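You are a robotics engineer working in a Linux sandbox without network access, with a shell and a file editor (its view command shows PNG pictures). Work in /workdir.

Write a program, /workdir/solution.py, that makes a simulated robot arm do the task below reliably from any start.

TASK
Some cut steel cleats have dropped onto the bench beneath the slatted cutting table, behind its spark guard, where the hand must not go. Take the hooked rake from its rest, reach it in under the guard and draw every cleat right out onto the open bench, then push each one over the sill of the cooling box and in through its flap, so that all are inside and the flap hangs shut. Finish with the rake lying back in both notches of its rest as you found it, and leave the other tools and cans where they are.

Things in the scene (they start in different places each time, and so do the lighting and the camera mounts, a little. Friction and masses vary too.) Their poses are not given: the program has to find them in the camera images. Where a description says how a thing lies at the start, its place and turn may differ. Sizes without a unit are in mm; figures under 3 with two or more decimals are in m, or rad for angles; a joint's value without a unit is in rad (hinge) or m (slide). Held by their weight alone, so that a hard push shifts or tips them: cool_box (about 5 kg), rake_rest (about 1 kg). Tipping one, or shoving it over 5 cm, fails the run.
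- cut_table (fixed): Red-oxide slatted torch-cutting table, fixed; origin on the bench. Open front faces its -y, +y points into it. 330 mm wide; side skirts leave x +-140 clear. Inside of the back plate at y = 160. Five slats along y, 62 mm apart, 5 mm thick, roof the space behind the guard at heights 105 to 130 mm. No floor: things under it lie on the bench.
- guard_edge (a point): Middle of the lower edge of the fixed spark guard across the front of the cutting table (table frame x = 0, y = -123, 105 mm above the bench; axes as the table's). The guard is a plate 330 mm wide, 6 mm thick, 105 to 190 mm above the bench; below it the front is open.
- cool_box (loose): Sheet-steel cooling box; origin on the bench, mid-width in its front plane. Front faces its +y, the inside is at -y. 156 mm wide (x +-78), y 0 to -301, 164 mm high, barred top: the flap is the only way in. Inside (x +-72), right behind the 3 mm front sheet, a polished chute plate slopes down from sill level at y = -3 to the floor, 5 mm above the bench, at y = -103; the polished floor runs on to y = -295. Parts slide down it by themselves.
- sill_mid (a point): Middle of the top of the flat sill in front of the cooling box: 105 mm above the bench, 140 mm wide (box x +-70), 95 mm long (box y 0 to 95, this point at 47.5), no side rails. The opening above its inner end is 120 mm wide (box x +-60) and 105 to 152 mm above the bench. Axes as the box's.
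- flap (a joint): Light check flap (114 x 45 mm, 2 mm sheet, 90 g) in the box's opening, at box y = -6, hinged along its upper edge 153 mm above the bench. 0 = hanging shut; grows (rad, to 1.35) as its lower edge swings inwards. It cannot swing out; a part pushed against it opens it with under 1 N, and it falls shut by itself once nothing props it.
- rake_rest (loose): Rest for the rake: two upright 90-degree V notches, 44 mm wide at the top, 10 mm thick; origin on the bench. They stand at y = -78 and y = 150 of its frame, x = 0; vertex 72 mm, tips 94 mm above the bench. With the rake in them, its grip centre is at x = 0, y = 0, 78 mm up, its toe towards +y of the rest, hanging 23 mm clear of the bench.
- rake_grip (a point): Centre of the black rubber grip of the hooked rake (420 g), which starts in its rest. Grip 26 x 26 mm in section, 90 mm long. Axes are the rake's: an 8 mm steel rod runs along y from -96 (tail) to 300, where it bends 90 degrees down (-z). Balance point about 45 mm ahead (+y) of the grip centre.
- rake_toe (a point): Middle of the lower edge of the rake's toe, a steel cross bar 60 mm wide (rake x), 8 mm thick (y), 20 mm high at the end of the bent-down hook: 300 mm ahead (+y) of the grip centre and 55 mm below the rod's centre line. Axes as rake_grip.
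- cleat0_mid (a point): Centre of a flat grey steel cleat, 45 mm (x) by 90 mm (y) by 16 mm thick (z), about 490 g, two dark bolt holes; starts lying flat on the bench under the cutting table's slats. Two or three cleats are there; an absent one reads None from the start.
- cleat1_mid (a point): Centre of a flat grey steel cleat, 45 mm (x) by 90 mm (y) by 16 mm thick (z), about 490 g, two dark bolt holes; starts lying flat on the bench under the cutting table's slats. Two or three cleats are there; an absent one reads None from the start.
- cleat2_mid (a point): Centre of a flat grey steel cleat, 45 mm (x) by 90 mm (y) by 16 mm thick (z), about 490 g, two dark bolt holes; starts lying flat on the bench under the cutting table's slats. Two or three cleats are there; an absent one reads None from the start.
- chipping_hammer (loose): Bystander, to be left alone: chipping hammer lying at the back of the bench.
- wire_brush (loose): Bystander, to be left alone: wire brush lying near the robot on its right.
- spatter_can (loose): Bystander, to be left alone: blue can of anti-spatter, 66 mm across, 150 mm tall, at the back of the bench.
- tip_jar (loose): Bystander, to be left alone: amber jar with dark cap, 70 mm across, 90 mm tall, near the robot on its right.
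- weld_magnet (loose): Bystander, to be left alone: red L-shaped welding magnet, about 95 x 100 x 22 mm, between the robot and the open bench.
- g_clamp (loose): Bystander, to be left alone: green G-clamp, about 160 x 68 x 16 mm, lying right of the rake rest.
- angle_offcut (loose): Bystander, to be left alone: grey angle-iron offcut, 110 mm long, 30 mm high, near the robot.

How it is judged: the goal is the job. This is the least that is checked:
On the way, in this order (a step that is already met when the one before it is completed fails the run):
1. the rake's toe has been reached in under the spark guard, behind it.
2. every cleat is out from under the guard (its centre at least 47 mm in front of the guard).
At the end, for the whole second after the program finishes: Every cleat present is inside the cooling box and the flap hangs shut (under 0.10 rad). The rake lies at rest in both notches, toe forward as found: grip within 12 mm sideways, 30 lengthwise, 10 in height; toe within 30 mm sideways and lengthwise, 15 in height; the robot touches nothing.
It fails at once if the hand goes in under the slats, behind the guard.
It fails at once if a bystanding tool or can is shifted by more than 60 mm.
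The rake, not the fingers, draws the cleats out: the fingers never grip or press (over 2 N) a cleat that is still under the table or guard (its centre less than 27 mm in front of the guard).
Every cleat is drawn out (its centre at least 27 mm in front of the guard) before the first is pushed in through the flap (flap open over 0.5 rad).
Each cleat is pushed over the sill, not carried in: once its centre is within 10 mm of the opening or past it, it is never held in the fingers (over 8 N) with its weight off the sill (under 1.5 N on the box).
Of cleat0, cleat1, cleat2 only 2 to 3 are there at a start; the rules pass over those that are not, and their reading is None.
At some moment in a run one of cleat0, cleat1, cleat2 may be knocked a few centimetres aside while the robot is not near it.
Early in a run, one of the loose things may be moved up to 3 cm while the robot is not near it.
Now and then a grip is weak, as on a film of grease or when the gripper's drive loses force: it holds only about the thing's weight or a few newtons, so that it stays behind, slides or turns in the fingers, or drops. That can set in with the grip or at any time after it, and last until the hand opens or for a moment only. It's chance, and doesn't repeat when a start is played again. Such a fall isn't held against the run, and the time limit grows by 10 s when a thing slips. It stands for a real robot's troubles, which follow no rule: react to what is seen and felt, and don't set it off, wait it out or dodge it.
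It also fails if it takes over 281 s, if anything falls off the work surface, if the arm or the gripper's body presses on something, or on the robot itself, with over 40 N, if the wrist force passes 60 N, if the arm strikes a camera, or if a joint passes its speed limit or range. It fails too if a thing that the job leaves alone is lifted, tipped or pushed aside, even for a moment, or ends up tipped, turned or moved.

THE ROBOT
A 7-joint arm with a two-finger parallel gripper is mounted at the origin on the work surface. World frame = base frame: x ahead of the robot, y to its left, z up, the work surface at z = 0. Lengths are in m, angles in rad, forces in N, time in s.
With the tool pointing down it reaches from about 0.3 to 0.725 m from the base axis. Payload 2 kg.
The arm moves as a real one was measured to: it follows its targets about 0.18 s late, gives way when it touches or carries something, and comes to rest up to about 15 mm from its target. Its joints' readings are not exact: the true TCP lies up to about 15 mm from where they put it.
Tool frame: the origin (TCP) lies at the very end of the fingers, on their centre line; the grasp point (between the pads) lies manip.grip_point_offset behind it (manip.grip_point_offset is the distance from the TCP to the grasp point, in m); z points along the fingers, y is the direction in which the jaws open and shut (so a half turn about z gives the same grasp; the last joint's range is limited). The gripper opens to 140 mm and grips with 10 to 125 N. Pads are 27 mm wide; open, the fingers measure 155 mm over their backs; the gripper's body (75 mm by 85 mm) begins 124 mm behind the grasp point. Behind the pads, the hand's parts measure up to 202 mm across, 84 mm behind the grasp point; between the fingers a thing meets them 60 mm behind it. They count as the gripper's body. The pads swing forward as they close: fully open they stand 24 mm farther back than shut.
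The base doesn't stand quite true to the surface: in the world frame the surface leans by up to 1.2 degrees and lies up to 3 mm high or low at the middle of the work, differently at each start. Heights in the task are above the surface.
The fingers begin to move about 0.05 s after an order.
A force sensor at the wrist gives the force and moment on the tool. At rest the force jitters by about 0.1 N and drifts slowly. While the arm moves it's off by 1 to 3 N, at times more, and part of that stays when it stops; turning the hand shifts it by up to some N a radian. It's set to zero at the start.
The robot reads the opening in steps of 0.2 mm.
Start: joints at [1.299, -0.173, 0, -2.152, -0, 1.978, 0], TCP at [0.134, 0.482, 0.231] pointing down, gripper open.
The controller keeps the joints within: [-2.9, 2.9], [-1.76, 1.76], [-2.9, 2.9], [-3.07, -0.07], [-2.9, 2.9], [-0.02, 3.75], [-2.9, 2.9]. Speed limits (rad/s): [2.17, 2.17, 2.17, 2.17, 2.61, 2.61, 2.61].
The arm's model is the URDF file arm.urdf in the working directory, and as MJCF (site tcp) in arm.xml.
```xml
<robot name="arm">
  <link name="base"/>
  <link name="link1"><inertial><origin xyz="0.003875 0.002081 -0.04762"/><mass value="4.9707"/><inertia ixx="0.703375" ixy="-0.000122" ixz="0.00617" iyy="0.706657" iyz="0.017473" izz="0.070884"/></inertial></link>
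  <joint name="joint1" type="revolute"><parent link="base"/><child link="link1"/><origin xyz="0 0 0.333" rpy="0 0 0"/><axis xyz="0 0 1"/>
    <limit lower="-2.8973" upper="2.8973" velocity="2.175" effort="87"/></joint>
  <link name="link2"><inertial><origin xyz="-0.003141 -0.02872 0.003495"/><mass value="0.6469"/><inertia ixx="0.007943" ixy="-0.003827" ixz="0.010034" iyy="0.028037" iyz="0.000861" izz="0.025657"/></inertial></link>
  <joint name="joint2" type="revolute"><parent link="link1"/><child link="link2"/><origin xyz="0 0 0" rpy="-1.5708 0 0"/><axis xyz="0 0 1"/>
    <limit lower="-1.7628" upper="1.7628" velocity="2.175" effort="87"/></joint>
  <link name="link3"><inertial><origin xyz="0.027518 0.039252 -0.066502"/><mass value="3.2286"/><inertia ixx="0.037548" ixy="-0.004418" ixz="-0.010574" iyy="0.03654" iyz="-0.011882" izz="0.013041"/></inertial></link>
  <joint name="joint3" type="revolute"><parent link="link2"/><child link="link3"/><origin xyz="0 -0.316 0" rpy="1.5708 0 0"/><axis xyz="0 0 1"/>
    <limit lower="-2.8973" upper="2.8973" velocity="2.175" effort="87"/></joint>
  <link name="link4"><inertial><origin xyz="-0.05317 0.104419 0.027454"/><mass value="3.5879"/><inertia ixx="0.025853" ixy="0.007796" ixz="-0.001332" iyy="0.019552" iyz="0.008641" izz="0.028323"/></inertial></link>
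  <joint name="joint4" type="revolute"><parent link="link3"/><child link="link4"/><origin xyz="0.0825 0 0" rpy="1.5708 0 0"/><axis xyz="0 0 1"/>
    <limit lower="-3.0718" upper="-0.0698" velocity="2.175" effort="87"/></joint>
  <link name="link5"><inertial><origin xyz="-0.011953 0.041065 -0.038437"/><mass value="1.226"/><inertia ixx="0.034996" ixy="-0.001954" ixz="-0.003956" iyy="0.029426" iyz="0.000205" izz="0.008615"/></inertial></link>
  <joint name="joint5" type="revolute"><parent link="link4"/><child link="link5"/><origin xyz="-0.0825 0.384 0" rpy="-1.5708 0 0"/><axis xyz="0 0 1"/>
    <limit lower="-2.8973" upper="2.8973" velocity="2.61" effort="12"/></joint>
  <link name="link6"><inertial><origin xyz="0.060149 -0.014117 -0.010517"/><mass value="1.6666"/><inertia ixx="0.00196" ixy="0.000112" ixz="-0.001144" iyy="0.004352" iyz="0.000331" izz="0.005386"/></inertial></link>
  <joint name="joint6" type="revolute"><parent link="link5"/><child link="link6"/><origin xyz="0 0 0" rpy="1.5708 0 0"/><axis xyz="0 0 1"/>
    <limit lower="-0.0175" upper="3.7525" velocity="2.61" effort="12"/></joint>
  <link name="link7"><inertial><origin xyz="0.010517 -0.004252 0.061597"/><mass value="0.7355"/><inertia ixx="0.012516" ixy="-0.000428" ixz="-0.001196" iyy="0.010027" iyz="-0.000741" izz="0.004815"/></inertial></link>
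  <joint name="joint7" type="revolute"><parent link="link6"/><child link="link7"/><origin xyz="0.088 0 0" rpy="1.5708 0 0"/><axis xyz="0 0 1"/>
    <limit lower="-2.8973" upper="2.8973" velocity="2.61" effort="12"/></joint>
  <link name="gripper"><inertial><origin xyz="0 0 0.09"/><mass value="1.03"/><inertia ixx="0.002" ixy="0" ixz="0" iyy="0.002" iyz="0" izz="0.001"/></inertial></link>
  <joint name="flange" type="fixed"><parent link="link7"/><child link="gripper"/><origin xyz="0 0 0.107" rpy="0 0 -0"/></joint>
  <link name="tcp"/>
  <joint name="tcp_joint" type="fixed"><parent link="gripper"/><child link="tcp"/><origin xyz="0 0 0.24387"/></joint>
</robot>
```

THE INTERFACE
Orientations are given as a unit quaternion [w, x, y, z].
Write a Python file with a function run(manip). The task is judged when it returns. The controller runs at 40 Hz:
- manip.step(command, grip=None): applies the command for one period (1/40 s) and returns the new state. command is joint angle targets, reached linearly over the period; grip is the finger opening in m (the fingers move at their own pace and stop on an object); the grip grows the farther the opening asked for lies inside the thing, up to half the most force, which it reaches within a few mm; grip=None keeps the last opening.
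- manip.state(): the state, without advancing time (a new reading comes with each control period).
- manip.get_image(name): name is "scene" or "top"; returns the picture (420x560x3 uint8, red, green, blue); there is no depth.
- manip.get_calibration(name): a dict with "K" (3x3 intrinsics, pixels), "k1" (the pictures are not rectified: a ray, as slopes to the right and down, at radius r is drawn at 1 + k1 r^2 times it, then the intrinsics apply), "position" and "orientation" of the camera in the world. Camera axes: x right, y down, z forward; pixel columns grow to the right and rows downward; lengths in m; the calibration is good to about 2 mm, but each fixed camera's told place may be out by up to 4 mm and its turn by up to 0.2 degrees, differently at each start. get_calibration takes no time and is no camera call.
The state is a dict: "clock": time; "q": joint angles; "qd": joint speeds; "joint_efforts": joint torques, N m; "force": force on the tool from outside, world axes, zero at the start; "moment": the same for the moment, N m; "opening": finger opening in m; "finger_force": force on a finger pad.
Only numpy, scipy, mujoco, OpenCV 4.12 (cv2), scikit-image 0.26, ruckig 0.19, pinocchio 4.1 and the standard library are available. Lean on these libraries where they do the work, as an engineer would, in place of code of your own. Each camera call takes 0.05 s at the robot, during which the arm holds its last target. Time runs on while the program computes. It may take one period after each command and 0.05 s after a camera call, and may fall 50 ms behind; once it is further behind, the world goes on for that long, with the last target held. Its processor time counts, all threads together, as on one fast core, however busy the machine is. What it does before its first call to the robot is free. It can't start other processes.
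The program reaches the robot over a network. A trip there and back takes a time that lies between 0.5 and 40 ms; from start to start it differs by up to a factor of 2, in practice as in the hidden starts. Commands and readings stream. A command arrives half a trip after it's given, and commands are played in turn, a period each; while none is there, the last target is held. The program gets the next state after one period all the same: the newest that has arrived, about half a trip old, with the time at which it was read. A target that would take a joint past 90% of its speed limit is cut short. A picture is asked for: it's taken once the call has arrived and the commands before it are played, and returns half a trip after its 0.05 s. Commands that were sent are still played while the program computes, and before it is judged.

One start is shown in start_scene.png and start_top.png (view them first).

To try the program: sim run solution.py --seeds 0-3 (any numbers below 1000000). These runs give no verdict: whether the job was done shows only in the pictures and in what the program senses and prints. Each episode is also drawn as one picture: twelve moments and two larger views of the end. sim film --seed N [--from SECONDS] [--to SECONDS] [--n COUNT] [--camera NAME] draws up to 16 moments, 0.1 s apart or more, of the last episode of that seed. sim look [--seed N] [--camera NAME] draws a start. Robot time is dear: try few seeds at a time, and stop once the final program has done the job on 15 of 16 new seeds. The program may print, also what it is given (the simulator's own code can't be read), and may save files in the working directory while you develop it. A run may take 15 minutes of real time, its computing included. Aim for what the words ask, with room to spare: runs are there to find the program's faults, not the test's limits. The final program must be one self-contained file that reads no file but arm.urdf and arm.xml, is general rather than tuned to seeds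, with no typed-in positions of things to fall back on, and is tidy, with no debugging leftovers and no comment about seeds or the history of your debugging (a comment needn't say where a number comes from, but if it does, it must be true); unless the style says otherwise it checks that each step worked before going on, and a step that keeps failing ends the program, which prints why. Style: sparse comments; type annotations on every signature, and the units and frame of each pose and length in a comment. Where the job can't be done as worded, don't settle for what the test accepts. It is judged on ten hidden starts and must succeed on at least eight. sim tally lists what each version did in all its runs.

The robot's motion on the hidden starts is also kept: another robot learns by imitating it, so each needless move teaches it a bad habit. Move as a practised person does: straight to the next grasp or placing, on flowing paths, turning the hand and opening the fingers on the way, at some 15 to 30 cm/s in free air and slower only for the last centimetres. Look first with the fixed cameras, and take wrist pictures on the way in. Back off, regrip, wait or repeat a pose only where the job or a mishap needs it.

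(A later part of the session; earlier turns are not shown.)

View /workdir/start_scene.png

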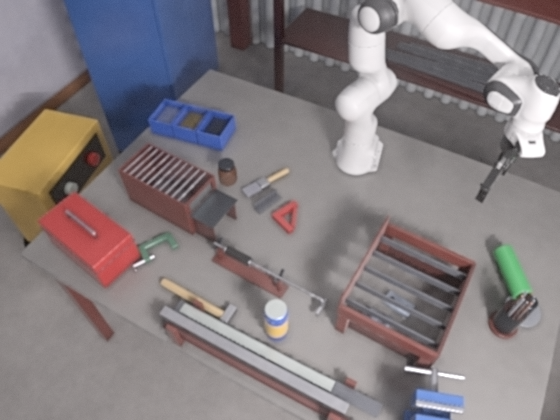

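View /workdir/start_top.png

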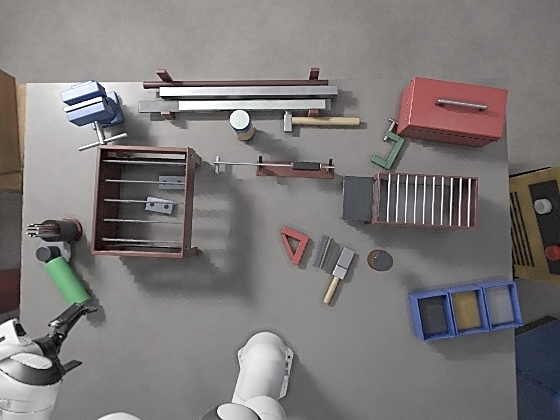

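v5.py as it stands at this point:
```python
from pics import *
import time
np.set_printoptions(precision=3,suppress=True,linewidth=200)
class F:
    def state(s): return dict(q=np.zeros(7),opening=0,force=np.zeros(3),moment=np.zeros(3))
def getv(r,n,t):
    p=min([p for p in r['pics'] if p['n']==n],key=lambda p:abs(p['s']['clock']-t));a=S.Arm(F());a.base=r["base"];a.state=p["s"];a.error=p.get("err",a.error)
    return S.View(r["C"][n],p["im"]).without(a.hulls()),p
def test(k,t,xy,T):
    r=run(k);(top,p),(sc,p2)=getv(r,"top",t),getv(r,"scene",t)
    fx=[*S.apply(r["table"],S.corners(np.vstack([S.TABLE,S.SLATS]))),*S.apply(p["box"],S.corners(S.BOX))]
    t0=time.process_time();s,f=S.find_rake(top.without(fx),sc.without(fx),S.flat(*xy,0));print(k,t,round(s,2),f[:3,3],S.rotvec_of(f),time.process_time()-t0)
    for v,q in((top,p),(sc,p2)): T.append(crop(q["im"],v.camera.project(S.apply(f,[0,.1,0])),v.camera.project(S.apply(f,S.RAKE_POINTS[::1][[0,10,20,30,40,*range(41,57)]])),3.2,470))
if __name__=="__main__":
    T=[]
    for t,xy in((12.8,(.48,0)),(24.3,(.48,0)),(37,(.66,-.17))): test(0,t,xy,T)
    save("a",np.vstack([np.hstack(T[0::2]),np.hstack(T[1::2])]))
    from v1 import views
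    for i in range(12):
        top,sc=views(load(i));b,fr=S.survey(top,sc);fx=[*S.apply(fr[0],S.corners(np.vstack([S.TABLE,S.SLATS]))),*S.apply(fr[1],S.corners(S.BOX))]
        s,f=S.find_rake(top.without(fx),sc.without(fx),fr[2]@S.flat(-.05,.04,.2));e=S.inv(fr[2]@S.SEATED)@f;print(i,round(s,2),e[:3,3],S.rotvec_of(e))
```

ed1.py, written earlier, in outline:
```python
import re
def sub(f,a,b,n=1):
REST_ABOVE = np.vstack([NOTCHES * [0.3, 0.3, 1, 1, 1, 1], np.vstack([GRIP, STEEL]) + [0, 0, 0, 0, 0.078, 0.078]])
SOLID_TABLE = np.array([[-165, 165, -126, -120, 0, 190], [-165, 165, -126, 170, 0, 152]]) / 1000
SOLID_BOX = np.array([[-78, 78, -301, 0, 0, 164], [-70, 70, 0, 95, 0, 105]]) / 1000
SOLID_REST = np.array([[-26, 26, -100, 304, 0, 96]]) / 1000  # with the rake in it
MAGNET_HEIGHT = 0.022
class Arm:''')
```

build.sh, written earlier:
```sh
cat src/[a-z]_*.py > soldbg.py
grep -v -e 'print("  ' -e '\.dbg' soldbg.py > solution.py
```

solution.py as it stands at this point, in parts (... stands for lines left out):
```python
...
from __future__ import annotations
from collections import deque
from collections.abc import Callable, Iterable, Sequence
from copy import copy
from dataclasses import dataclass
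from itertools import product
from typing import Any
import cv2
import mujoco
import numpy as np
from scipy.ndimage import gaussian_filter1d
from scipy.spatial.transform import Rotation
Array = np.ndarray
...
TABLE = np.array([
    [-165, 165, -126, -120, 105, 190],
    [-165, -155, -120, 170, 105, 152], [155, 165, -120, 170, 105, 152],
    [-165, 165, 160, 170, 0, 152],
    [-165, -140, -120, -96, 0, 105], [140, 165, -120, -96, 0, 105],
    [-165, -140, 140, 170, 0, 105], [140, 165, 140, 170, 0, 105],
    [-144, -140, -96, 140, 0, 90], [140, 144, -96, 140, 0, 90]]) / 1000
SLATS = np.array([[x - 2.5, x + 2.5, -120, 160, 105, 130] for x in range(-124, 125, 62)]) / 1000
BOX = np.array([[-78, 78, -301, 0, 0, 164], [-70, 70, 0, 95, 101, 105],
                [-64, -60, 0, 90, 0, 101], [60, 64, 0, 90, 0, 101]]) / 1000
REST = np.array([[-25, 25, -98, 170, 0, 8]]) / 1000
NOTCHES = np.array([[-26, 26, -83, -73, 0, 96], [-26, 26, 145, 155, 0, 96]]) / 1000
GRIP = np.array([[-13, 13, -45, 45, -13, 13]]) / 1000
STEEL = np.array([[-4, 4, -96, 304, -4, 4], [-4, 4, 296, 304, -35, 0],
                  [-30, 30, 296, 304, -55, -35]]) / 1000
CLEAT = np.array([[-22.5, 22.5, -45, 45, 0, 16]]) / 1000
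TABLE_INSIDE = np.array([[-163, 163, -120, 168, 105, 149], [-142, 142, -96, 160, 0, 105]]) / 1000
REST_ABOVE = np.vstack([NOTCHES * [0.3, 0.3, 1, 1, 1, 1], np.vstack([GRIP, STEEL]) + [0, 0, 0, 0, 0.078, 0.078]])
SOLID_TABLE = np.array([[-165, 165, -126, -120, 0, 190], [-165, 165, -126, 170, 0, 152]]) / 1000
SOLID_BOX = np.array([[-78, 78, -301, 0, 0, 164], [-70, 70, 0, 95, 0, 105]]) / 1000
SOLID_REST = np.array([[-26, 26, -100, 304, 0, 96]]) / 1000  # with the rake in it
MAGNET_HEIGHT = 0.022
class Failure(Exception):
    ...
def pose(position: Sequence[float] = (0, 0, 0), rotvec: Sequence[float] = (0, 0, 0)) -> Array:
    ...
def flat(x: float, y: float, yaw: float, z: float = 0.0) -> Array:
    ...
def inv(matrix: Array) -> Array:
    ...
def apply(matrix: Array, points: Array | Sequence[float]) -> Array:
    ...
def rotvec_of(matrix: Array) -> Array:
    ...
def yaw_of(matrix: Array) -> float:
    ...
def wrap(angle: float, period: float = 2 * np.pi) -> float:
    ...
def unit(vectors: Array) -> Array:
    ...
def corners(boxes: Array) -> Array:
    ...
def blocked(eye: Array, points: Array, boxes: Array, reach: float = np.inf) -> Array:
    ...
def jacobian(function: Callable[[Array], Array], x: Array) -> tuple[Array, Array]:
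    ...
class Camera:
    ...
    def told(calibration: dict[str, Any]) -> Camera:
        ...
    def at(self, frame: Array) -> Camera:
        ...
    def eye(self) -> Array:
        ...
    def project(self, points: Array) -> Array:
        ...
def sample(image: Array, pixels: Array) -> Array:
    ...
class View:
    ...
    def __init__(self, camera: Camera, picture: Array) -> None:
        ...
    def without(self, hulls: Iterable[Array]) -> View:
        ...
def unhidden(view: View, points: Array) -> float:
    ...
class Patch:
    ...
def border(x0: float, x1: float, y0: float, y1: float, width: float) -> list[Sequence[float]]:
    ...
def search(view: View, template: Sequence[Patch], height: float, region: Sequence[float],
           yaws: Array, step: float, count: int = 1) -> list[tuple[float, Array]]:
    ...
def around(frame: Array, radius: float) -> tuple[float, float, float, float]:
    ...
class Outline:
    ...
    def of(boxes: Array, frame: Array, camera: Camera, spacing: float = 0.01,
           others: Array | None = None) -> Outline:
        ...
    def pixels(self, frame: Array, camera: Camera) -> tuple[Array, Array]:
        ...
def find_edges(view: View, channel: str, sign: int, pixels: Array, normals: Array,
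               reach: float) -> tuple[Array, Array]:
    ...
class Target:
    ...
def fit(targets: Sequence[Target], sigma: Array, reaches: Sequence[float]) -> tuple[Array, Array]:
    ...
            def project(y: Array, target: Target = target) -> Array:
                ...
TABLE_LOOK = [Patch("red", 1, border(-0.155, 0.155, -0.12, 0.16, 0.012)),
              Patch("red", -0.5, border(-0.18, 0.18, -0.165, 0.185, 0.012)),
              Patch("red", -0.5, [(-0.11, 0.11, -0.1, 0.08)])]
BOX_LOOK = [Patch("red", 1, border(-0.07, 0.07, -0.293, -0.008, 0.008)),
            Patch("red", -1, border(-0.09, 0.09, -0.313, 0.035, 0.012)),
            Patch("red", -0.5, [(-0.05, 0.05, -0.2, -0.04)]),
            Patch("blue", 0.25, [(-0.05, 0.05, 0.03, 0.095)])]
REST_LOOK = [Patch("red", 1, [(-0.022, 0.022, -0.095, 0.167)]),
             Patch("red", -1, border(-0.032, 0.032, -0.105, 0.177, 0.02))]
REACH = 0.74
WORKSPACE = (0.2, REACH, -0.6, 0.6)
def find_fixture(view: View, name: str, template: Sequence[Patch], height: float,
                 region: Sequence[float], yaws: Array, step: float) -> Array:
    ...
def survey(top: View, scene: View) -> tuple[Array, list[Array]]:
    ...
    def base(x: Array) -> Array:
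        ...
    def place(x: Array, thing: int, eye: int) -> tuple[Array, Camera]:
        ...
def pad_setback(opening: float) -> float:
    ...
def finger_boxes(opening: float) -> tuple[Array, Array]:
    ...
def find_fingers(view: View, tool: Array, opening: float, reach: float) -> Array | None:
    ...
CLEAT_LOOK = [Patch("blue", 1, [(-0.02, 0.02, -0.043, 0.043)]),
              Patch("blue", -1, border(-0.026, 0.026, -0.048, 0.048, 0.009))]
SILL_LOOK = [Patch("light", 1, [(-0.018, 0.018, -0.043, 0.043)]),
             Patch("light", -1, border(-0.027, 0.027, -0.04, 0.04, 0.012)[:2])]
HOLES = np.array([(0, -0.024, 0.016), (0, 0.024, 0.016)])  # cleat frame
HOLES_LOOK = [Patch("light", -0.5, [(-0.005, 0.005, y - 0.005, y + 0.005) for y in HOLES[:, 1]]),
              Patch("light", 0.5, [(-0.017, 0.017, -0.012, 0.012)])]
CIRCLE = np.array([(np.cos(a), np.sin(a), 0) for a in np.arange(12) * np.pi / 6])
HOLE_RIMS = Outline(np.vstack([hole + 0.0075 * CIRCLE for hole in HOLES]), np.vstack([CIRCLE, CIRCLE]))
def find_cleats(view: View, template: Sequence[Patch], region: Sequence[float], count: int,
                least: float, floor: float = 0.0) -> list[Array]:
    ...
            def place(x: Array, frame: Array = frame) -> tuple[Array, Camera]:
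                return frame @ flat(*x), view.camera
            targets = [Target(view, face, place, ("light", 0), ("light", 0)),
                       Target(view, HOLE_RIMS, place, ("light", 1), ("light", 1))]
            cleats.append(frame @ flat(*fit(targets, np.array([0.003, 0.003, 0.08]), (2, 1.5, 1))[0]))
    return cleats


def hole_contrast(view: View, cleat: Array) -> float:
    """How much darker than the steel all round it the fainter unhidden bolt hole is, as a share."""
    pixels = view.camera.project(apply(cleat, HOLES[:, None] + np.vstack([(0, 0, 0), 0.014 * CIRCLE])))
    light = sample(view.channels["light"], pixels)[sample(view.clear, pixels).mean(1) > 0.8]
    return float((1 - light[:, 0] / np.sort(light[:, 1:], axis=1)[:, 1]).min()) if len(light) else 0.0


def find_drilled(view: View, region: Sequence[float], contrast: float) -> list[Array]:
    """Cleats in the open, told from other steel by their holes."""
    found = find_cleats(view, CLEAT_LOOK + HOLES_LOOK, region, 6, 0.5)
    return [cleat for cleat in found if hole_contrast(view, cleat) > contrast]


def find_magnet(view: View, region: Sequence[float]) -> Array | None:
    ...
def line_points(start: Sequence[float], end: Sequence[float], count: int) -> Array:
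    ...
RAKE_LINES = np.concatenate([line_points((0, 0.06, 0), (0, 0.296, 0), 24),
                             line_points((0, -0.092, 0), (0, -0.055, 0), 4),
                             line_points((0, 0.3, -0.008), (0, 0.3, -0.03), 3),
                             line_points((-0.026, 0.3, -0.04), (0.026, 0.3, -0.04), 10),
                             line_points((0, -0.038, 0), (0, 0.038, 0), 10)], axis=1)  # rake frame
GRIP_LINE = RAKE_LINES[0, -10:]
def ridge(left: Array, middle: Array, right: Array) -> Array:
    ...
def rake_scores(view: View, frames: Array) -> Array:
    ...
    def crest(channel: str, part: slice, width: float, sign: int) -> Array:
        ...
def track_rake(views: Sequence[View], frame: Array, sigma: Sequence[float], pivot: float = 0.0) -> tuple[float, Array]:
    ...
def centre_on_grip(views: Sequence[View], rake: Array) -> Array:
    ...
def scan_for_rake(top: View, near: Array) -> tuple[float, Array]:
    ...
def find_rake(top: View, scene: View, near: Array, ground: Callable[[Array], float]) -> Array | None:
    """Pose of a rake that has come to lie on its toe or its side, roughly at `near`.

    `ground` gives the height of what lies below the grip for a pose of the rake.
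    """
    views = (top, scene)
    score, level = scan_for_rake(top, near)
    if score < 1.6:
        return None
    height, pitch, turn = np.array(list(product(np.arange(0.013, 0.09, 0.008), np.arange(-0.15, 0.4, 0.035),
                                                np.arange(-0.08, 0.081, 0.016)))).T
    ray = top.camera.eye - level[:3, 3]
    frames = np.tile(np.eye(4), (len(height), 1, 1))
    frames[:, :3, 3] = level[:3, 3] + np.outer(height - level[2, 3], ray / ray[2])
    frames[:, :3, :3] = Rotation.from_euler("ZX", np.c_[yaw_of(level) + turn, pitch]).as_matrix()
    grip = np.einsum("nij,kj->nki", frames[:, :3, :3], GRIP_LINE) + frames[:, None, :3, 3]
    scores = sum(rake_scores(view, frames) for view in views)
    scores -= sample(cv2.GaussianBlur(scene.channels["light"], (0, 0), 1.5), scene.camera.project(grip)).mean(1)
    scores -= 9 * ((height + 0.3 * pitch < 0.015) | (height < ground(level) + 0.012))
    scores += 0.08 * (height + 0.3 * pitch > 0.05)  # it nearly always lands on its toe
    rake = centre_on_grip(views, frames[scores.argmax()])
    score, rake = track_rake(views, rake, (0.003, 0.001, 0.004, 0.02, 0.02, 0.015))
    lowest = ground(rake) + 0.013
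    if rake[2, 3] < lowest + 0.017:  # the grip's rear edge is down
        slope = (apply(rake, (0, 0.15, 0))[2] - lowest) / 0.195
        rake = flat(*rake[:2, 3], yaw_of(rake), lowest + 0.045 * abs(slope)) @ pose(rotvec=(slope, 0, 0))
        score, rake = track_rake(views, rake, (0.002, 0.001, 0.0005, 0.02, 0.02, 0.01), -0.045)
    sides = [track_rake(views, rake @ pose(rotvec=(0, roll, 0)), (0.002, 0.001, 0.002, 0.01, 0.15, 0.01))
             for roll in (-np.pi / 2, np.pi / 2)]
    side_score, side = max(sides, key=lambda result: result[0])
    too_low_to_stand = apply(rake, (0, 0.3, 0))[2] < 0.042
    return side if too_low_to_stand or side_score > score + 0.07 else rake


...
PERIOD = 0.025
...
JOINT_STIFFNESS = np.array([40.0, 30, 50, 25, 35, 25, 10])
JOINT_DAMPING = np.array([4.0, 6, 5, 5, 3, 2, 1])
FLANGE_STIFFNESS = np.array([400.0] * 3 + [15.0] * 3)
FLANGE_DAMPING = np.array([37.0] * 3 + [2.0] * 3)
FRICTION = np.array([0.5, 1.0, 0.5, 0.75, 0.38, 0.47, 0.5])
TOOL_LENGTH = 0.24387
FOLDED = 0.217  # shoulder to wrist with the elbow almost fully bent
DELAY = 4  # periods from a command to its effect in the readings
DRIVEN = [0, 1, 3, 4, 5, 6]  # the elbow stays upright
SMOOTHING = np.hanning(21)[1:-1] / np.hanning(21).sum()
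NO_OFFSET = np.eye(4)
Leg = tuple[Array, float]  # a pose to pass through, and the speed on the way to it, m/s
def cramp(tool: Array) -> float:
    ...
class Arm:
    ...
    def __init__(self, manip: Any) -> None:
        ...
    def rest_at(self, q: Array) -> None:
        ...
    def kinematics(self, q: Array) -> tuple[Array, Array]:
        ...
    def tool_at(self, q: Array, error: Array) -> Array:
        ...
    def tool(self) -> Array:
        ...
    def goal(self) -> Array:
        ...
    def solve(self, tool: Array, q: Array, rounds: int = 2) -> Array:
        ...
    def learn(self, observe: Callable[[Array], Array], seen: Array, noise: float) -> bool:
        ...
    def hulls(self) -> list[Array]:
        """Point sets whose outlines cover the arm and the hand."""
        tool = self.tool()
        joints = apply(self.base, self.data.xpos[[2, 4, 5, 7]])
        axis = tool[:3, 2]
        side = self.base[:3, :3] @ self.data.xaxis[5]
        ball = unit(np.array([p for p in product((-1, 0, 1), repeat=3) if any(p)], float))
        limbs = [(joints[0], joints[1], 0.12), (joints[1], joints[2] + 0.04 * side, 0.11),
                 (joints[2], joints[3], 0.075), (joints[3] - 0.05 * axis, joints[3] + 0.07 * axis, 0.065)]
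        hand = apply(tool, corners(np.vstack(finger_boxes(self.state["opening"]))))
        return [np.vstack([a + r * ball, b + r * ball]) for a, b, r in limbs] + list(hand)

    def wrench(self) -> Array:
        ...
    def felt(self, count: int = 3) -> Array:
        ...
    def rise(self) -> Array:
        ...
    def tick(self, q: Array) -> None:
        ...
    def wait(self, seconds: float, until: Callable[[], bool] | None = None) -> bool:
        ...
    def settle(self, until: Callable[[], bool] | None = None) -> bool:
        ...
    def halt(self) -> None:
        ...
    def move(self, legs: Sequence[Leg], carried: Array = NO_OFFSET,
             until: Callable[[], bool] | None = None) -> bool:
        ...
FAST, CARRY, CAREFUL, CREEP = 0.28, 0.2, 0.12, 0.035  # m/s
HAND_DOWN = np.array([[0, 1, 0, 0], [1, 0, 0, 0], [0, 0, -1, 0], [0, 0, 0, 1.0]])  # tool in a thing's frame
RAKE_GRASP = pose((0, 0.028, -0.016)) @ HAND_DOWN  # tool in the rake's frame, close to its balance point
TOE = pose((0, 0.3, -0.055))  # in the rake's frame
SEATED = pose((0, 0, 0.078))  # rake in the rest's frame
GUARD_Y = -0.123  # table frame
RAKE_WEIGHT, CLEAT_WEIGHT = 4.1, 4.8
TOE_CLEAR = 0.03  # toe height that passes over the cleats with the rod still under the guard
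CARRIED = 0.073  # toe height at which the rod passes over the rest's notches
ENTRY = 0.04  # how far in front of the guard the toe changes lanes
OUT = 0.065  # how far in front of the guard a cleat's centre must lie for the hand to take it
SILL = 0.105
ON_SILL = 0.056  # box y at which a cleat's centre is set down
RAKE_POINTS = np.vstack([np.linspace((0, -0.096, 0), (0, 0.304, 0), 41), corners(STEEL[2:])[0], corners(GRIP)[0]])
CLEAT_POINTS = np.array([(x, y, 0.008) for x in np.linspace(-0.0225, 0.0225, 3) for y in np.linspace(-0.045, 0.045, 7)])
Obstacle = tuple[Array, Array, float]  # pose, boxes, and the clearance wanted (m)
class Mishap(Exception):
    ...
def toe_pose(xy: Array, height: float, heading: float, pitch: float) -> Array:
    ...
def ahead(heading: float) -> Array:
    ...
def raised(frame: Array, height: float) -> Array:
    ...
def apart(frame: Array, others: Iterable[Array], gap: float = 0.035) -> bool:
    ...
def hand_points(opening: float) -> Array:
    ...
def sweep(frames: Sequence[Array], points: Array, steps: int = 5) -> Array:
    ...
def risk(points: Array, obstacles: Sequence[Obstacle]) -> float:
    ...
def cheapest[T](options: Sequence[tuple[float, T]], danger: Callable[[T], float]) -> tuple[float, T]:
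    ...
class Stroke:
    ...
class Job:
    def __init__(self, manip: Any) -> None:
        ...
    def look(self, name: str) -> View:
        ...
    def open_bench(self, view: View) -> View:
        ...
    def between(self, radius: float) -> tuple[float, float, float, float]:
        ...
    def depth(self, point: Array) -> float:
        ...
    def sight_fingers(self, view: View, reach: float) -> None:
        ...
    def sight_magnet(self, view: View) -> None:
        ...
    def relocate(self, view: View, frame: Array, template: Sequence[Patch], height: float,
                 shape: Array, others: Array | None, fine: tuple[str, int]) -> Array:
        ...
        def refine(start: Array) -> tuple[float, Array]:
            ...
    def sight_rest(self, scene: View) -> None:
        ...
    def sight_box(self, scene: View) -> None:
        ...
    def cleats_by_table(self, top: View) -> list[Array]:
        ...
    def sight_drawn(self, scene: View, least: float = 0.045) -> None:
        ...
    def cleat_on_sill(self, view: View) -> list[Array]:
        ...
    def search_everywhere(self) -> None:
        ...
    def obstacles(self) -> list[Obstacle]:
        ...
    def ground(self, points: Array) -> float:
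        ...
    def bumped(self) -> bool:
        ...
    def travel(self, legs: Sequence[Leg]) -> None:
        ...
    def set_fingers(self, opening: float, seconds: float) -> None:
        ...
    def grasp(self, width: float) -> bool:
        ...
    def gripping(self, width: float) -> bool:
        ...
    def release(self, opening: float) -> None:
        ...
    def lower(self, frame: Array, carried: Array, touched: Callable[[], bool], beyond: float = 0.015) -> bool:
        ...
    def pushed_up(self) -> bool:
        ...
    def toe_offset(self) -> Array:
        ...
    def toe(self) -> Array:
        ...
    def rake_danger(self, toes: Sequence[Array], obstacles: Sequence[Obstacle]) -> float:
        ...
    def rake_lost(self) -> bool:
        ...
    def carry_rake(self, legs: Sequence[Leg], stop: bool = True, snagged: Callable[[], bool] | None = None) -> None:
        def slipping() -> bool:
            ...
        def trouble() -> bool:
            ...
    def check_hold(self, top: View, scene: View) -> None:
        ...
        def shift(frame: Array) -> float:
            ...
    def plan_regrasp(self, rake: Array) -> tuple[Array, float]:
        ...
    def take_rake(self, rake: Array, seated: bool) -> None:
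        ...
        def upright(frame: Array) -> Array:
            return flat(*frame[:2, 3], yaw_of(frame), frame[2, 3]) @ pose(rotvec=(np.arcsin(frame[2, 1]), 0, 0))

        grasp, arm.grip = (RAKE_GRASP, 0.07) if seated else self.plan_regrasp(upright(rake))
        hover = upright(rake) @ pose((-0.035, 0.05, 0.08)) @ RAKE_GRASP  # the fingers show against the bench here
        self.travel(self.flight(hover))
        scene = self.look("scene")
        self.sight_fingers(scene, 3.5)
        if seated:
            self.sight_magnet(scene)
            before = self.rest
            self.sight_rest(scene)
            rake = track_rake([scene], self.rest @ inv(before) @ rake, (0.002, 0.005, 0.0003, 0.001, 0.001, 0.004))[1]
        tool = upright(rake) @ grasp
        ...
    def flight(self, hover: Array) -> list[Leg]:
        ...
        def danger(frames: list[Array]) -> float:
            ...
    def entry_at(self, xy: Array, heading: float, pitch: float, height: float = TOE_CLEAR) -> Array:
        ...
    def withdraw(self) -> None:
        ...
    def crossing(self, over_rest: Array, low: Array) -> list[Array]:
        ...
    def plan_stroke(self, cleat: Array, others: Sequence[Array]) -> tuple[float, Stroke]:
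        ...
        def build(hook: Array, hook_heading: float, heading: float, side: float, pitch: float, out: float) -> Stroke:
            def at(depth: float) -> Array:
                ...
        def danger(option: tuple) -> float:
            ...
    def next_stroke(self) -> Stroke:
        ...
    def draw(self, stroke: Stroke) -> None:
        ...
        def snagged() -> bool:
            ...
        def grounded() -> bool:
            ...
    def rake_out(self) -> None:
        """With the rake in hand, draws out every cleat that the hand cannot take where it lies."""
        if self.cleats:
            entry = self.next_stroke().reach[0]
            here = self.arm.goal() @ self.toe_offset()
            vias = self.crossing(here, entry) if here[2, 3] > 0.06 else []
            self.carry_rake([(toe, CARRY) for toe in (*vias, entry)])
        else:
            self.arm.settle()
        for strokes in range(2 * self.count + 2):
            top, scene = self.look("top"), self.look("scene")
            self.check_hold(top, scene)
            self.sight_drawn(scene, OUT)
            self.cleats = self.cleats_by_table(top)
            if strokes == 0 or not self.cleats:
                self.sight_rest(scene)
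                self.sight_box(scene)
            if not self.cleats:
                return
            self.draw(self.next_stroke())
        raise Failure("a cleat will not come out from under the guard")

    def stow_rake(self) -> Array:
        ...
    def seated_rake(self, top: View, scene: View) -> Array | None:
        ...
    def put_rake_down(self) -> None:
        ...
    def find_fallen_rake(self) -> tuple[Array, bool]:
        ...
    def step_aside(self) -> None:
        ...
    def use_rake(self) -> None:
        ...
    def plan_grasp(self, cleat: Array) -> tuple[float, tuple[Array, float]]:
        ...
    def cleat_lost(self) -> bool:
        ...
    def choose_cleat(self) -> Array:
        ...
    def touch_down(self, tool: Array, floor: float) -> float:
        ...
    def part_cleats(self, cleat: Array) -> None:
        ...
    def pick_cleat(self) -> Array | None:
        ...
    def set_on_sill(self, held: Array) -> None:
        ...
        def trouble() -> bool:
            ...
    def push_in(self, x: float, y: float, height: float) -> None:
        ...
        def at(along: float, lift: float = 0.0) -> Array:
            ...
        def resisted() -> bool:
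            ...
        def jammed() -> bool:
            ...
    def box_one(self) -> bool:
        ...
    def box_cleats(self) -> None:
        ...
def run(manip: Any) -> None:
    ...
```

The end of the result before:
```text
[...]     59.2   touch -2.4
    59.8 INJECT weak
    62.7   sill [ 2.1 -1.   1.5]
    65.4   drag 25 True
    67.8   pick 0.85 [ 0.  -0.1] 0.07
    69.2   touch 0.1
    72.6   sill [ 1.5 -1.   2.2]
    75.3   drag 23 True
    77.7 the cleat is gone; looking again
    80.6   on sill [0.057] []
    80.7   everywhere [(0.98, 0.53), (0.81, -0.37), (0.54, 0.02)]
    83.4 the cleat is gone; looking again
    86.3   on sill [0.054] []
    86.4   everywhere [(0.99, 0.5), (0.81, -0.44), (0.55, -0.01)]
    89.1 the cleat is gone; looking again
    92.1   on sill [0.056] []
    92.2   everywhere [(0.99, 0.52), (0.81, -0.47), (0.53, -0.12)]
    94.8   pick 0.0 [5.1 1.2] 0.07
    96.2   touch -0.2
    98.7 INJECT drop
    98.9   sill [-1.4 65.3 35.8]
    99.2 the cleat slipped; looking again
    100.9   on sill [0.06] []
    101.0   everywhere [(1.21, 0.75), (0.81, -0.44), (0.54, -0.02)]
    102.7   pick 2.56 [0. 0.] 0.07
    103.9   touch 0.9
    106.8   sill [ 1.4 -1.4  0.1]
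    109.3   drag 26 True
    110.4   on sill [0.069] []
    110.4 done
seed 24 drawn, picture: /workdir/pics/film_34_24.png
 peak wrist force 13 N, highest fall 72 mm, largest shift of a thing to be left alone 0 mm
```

```bash
cd /workdir && cat > d5.py <<'E'
from v5 import *
r=run(24);T=[]
for t in(0,15.5,46.5,56,80.6,100.9):
    top,p=getv(r,"top",t);sc,_=getv(r,"scene",t);rest=p.get("rest",r["pics"][3]["rest"])
    top=top.without(S.apply(rest,S.corners(S.REST+[0,0,0,0,0,.09])))
    rake=S.track_rake((top,sc),rest@S.SEATED,(0.002, 0.012, 0.001, 0.005, 0.01, 0.005))[1]
    print(t,[(S.rake_scores(v,rake[None])[0]/max(.2,S.unhidden(v,S.apply(rake,S.RAKE_LINES[0]))),S.unhidden(v,S.apply(rake,S.RAKE_LINES[0]))) for v in(top,sc)])
for n,t in(("scene",77.7),("top",80.6),("scene",83.4),("scene",94.7)):
    v,p=getv(r,n,t);im=p["im"].copy();im[v.clear<.5]=im[v.clear<.5]*.6+[0,60,0];T.append(crop(im,v.camera.project(np.array([.45,.05,0.])),np.zeros((0,2)),3.5,470))
save("a",np.hstack(T))
print([e for e in r["ev"] if 66<e[0]<96 and "drawn" in e[1]])
L=run(22)["log"];print([(round(l["s"]["clock"],2),round(l["s"]["finger_force"]),l["s"]["opening"]) for l in L if l["hold"] is not None and l["s"]["finger_force"]<55])
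E
python d5.py
```

View /workdir/pics/a.png

```text
0 [(np.float32(0.74244285), 0.49203431606292725), (np.float32(0.7776624), 1.0)]
15.5 [(np.float32(0.21453215), 0.48651960492134094), (np.float32(0.07026236), 1.0)]
46.5 [(np.float32(0.45506242), 0.4901960790157318), (np.float32(0.08239389), 1.0)]
56 [(np.float32(0.67022544), 0.4901960790157318), (np.float32(0.767362), 0.843137264251709)]
80.6 [(np.float32(0.7517979), 0.4938725531101227), (np.float32(0.79102665), 1.0)]
100.9 [(np.float32(0.73608196), 0.4901960790157318), (np.float32(0.7879221), 1.0)]
[(67.7583, "('  drawn', [(0.9, 0.28), (0.86, 0.13), (0.56, -0.52), (0.53, 0.0)])"), (77.65, "('  drawn', [(0.88, 0.12), (0.79, 0.02), (0.57, -0.17), (0.57, -0.49)])"), (83.3667, "('  drawn', [(0.89, 0.11), (0.8, 0.1), (0.57, -0.51)])"), (89.0833, "('  drawn', [(0.89, 0.12), (0.81, 0.08), (0.57, -0.55)])"), (94.8417, "('  drawn', [(0.89, 0.13), (0.8, 0.09), (0.57, -0.5), (0.51, -0.47)])")]
[(5.91, 36, 0.024576), (5.93, 26, 0.02496), (5.96, 23, 0.025152), (5.98, 21, 0.025152)]
```

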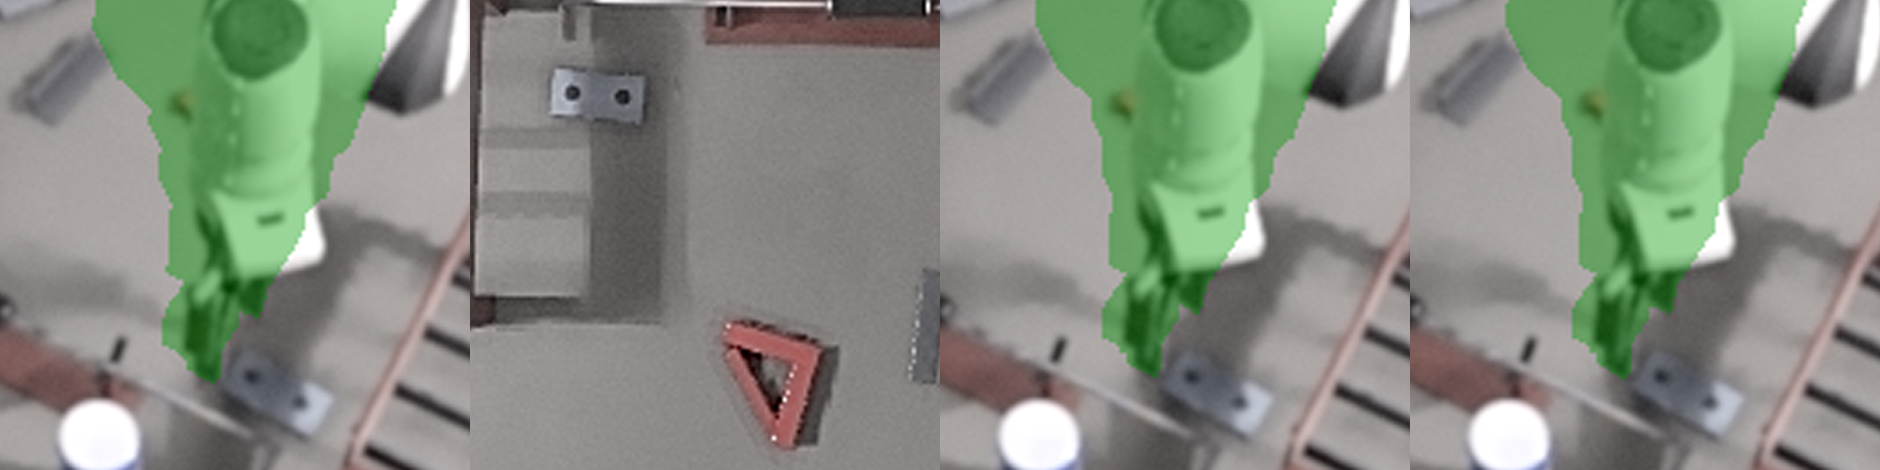

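```bash
cd /workdir && cat > d6.py <<'E'
from v5 import *
import sys
from itertools import product
np.set_printoptions(legacy="1.25")
def contrasts(view,frames):
    pts=(S.HOLES[:,None]+np.vstack([(0,0,0),.014*S.CIRCLE])).reshape(-1,3)
    px=view.camera.project(np.einsum("nij,kj->nki",frames[:,:3,:3],pts)+frames[:,None,:3,3])
    l=S.sample(cv2.GaussianBlur(view.channels["light"],(0,0),.6),px).reshape(-1,2,13);ok=S.sample(view.clear,px).reshape(-1,2,13).mean(2)>.8
    c=1-l[...,0]/np.sort(l[...,1:],axis=2)[...,1]
    return c,ok
M=np.array([S.flat(x,y,a) for x,y,a in product(np.arange(-.004,.0041,.001),np.arange(-.009,.0091,.0015),np.arange(-.12,.121,.04))])
out=[];T=[]
for k in sys.argv[1:]:
    r=run(k);box=r["pics"][3]["box"]
    for p in r["pics"]:
        if p["n"]!="scene": continue
        t=p["s"]["clock"];v,_=getv(r,"scene",t);v=v.without([S.apply(r["table"],S.corners(S.TABLE)).reshape(-1,3),*S.apply(box,S.corners(S.BOX))])
        f=S.find_cleats(v,S.CLEAT_LOOK+S.HOLES_LOOK,S.around(r["table"]@S.pose((0,-.203,0)),.17),6,.5)
        for s,c in zip(S.find_cleats.dbg,f):
            cc,ok=contrasts(v,c@M);m=np.where(ok,cc,9).min(1);m[m>5]=0;b=m.argmax()
            out.append((m[b],k,t,s,S.hole_contrast(v,c),ok[b].sum(),c[:2,3],M[b][:2,3]*1000,S.yaw_of(M[b]),crop(p["im"],v.camera.project(c[:3,3]),v.camera.project(S.apply(c@M[b],S.HOLES)),3,150)))
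out.sort(key=lambda o:-o[0]);print(len(out),np.histogram([o[0] for o in out],np.arange(-.1,.6,.03)))
mid=[o for o in out if .06<o[0]<.27][:72]
for o in mid:
    im=o[-1];cv2.putText(im,"%.2f %.2f %.2f %d"%(o[0],o[4],o[3],o[5]),(0,12),0,.42,(255,255,0));cv2.putText(im,"%.0f %.0f"%tuple(o[7]),(0,145),0,.42,(255,255,0));T.append(im)
T+=[T[0]*0]*(-len(T)%12);save("a",np.vstack([np.hstack(T[i:i+12]) for i in range(0,len(T),12)]))
print(np.percentile(np.abs([o[7] for o in out if o[0]>.2]),[50,90,99],axis=0))
E
python d6.py 1 9 3 20 21 22 23 24
```

View /workdir/pics/a.png

```text
157 (array([ 7,  4, 11, 11,  8,  2,  1,  1,  5, 11,  6, 16, 14, 15, 18, 15,  5,  4,  0,  0,  0,  0,  0]), array([-0.1 , -0.07, -0.04, -0.01,  0.02,  0.05,  0.08,  0.11,  0.14,  0.17,  0.2 ,  0.23,  0.26,  0.29,  0.32,  0.35,  0.38,  0.41,  0.44,  0.47,  0.5 ,  0.53,  0.56,  0.59]))
[[1.  1.5]
 [2.  3. ]
 [4.  9. ]]
```

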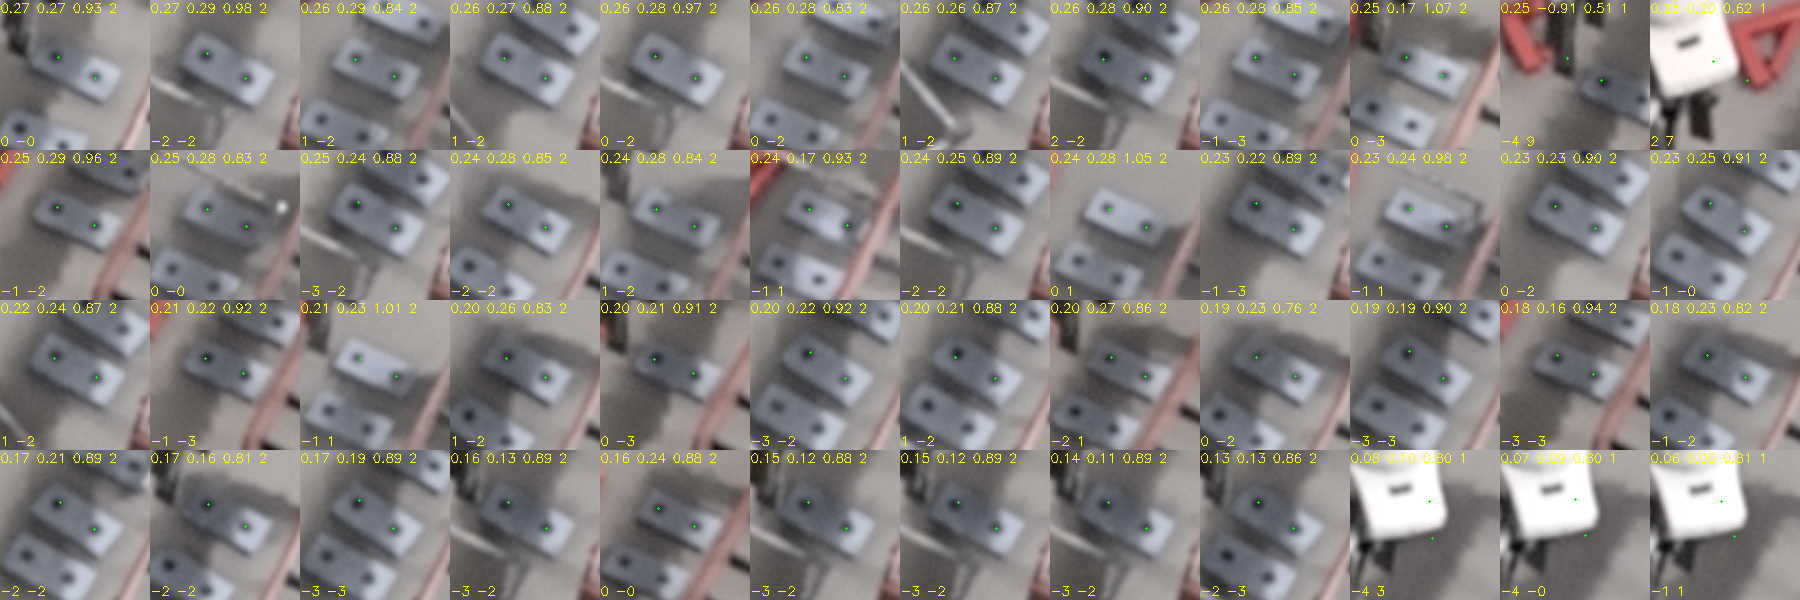

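```bash
cd /workdir && cat > d7.py <<'E'
from v5 import *
T=[]
H=np.array([[.03,.1,-.04,.04,-.245,-.2]])
import sys
ang=float(sys.argv[1]);H=np.array([eval(sys.argv[2])])
for k,n,t in((24,"top",0),(24,"scene",0),(24,"scene",77.7),(24,"top",41),(24,"scene",41),(24,"top",999),(24,"scene",999),(24,"top",80.6)):
    r=run(k);v,p=getv(r,n,t);a=S.Arm(F());a.base=r["base"];tool=a.tool_at(p["s"]["q"],p.get("err",a.error))
    pts=v.camera.project(S.apply(tool@S.flat(0,0,ang),S.corners(H)[0]));c=v.camera.project(S.apply(tool,[0,0,-.22]))
    im=cv2.resize(p["im"],None,fx=3,fy=3,interpolation=cv2.INTER_CUBIC);P=lambda x:tuple(((x+.5)*3).astype(int).tolist())
    for i in range(8):
        for b in(1,2,4):
            if not i&b: cv2.line(im,P(pts[i]),P(pts[i+b]),(255,0,0),1)
    for ax,col in(([.1,0,-.22],(255,255,0)),([0,.1,-.22],(0,255,0))): cv2.line(im,P(c),P(v.camera.project(S.apply(tool,ax))),col,1)
    im=np.pad(im,((300,300),(300,300),(0,0)));x,y=P(c);T.append(im[y+65:y+535,x+65:x+535])
save("a",np.vstack([np.hstack(T[:4]),np.hstack(T[4:])]))
E
python d7.py 0 "[.03,.1,-.04,.04,-.245,-.2]"
```

View /workdir/pics/a.png

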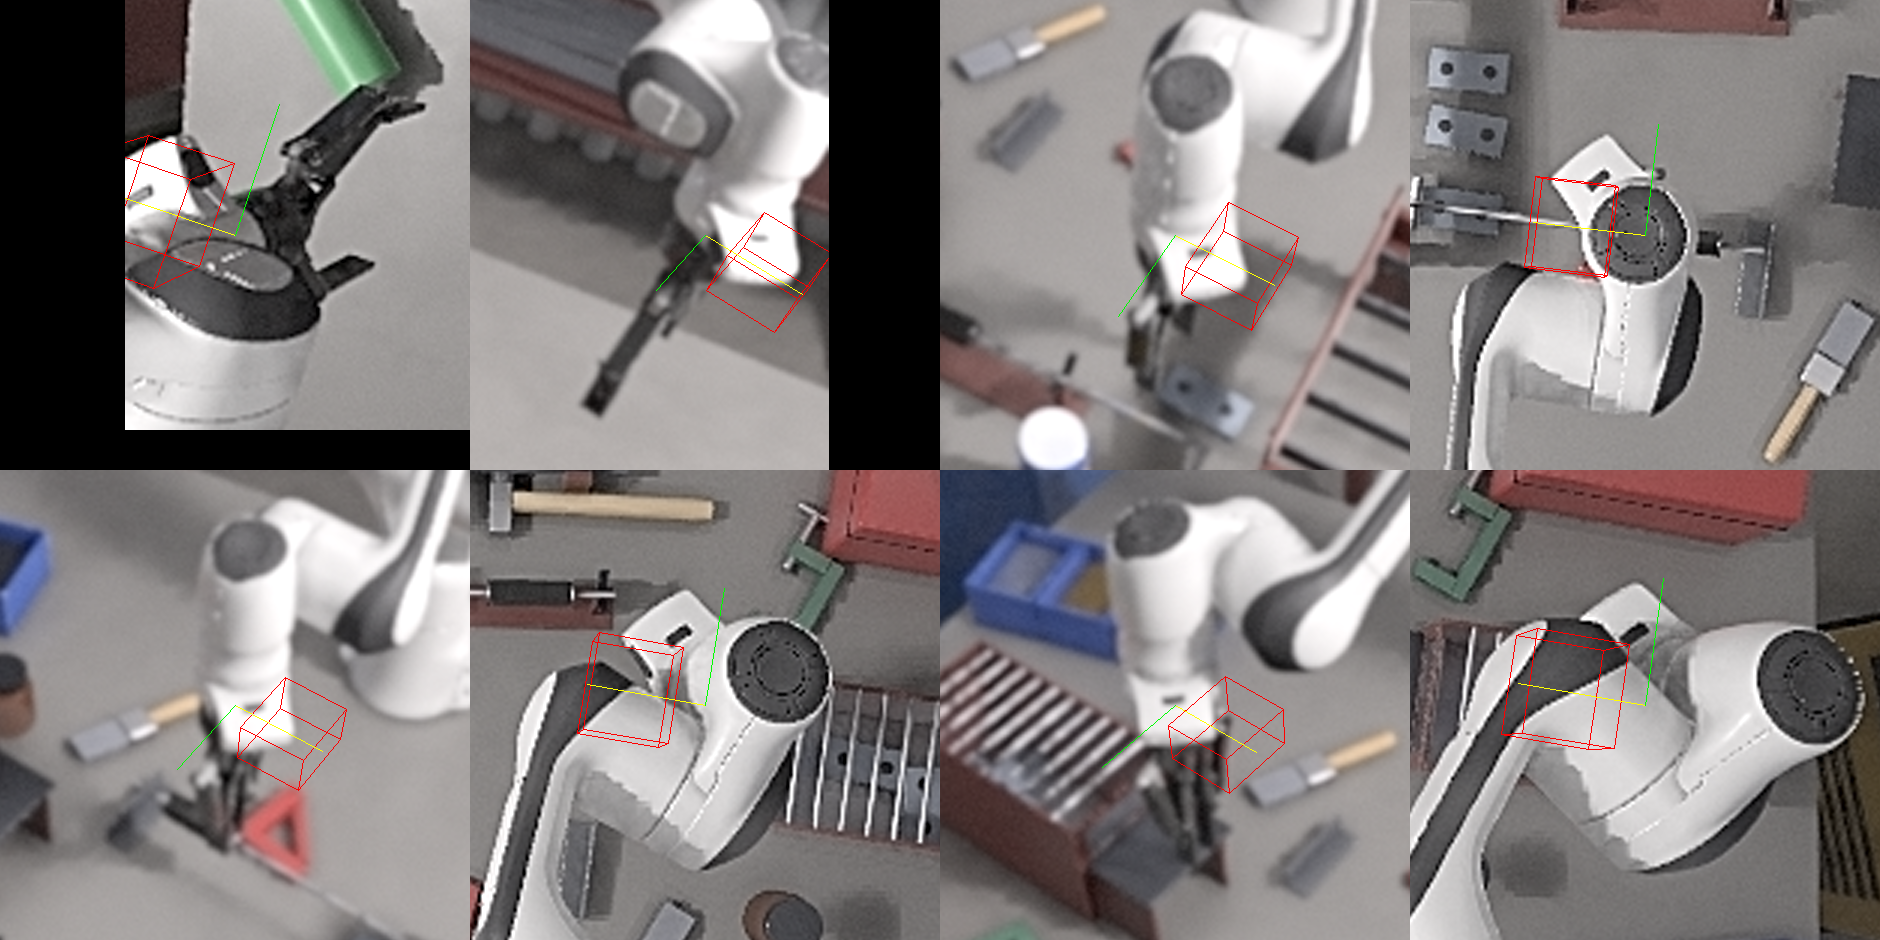

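```bash
cd /workdir && cat > ed7.py <<'E'
from ed1 import *
sub(C,'''        return [np.vstack([a + r * ball, b + r * ball]) for a, b, r in limbs] + list(hand)''','''        handle = apply(tool @ flat(0, 0, np.pi / 4), corners(WRIST_HANDLE))
        return [np.vstack([a + r * ball, b + r * ball]) for a, b, r in limbs] + [*hand, *handle]''')
sub(C,"DELAY = 4","WRIST_HANDLE = np.array([[0, 95, -38, 38, -305, -250]]) / 1000  # tool frame, turned by 45 degrees\nDELAY = 4")
s=open(B).read();i=s.index("def hole_contrast");j=s.index("def find_drilled")
s=s[:i]+'''def hole_contrast(view: View, cleat: Array) -> float:
    """How much darker than the steel on opposite sides of it the fainter unhidden bolt hole is, as a share."""
    pixels = view.camera.project(apply(cleat, HOLES[:, None] + np.vstack([(0, 0, 0), 0.014 * CIRCLE])))
    light = sample(view.channels["light"], pixels)[sample(view.clear, pixels).mean(1) > 0.8] + 0.01
    return float((1 - light[:, :1] / np.sqrt(light[:, 1:7] * light[:, 7:])).min()) if len(light) else 0.0


'''+s[j:];open(B,"w").write(s)
sub(D,'''        self.sight_rest(scene)
        rake = track_rake((top''','''        self.sight_rest(scene)
        top = top.without(apply(self.rest, corners(REST + [0, 0, 0, 0, 0, 0.09])))  # its edges look like a rod
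        rake = track_rake((top''')
E
python ed7.py; sh build.sh
cat > d6.py <<'E'
from v5 import *
import sys
out=[];T=[]
for k in sys.argv[1:]:
    r=run(k);box=r["pics"][3]["box"]
    for p in r["pics"]:
        if p["n"]!="scene": continue
        t=p["s"]["clock"];v,_=getv(r,"scene",t);v=v.without([S.apply(r["table"],S.corners(S.TABLE)).reshape(-1,3),*S.apply(box,S.corners(S.BOX))])
        f=S.find_cleats(v,S.CLEAT_LOOK+S.HOLES_LOOK,S.around(r["table"]@S.pose((0,-.203,0)),.17),6,.5)
        for s,c in zip(S.find_cleats.dbg,f):
            out.append((S.hole_contrast(v,c),s,crop(p["im"],v.camera.project(c[:3,3]),v.camera.project(S.apply(c,S.HOLES)),3,150)))
out.sort(key=lambda o:-o[0]);print(len(out),np.histogram([o[0] for o in out],np.arange(-.1,.6,.03)))
for o in [o for o in out if -.02<o[0]<.22][:72]:
    im=o[-1];cv2.putText(im,"%.2f %.2f"%o[:2],(0,12),0,.42,(255,255,0));T.append(im)
T+=[T[0]*0]*(-len(T)%12);save("a",np.vstack([np.hstack(T[i:i+12]) for i in range(0,len(T),12)]))
E
python d6.py 1 9 3 20 21 22 23 24
```

View /workdir/pics/a.png

```text
147 (array([ 1,  4,  6,  7,  0,  0,  0,  0,  0,  0,  1,  0,  0,  4, 14, 22, 38, 16,  5,  5,  0,  0,  0]), array([-0.1 , -0.07, -0.04, -0.01,  0.02,  0.05,  0.08,  0.11,  0.14,  0.17,  0.2 ,  0.23,  0.26,  0.29,  0.32,  0.35,  0.38,  0.41,  0.44,  0.47,  0.5 ,  0.53,  0.56,  0.59]))
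```

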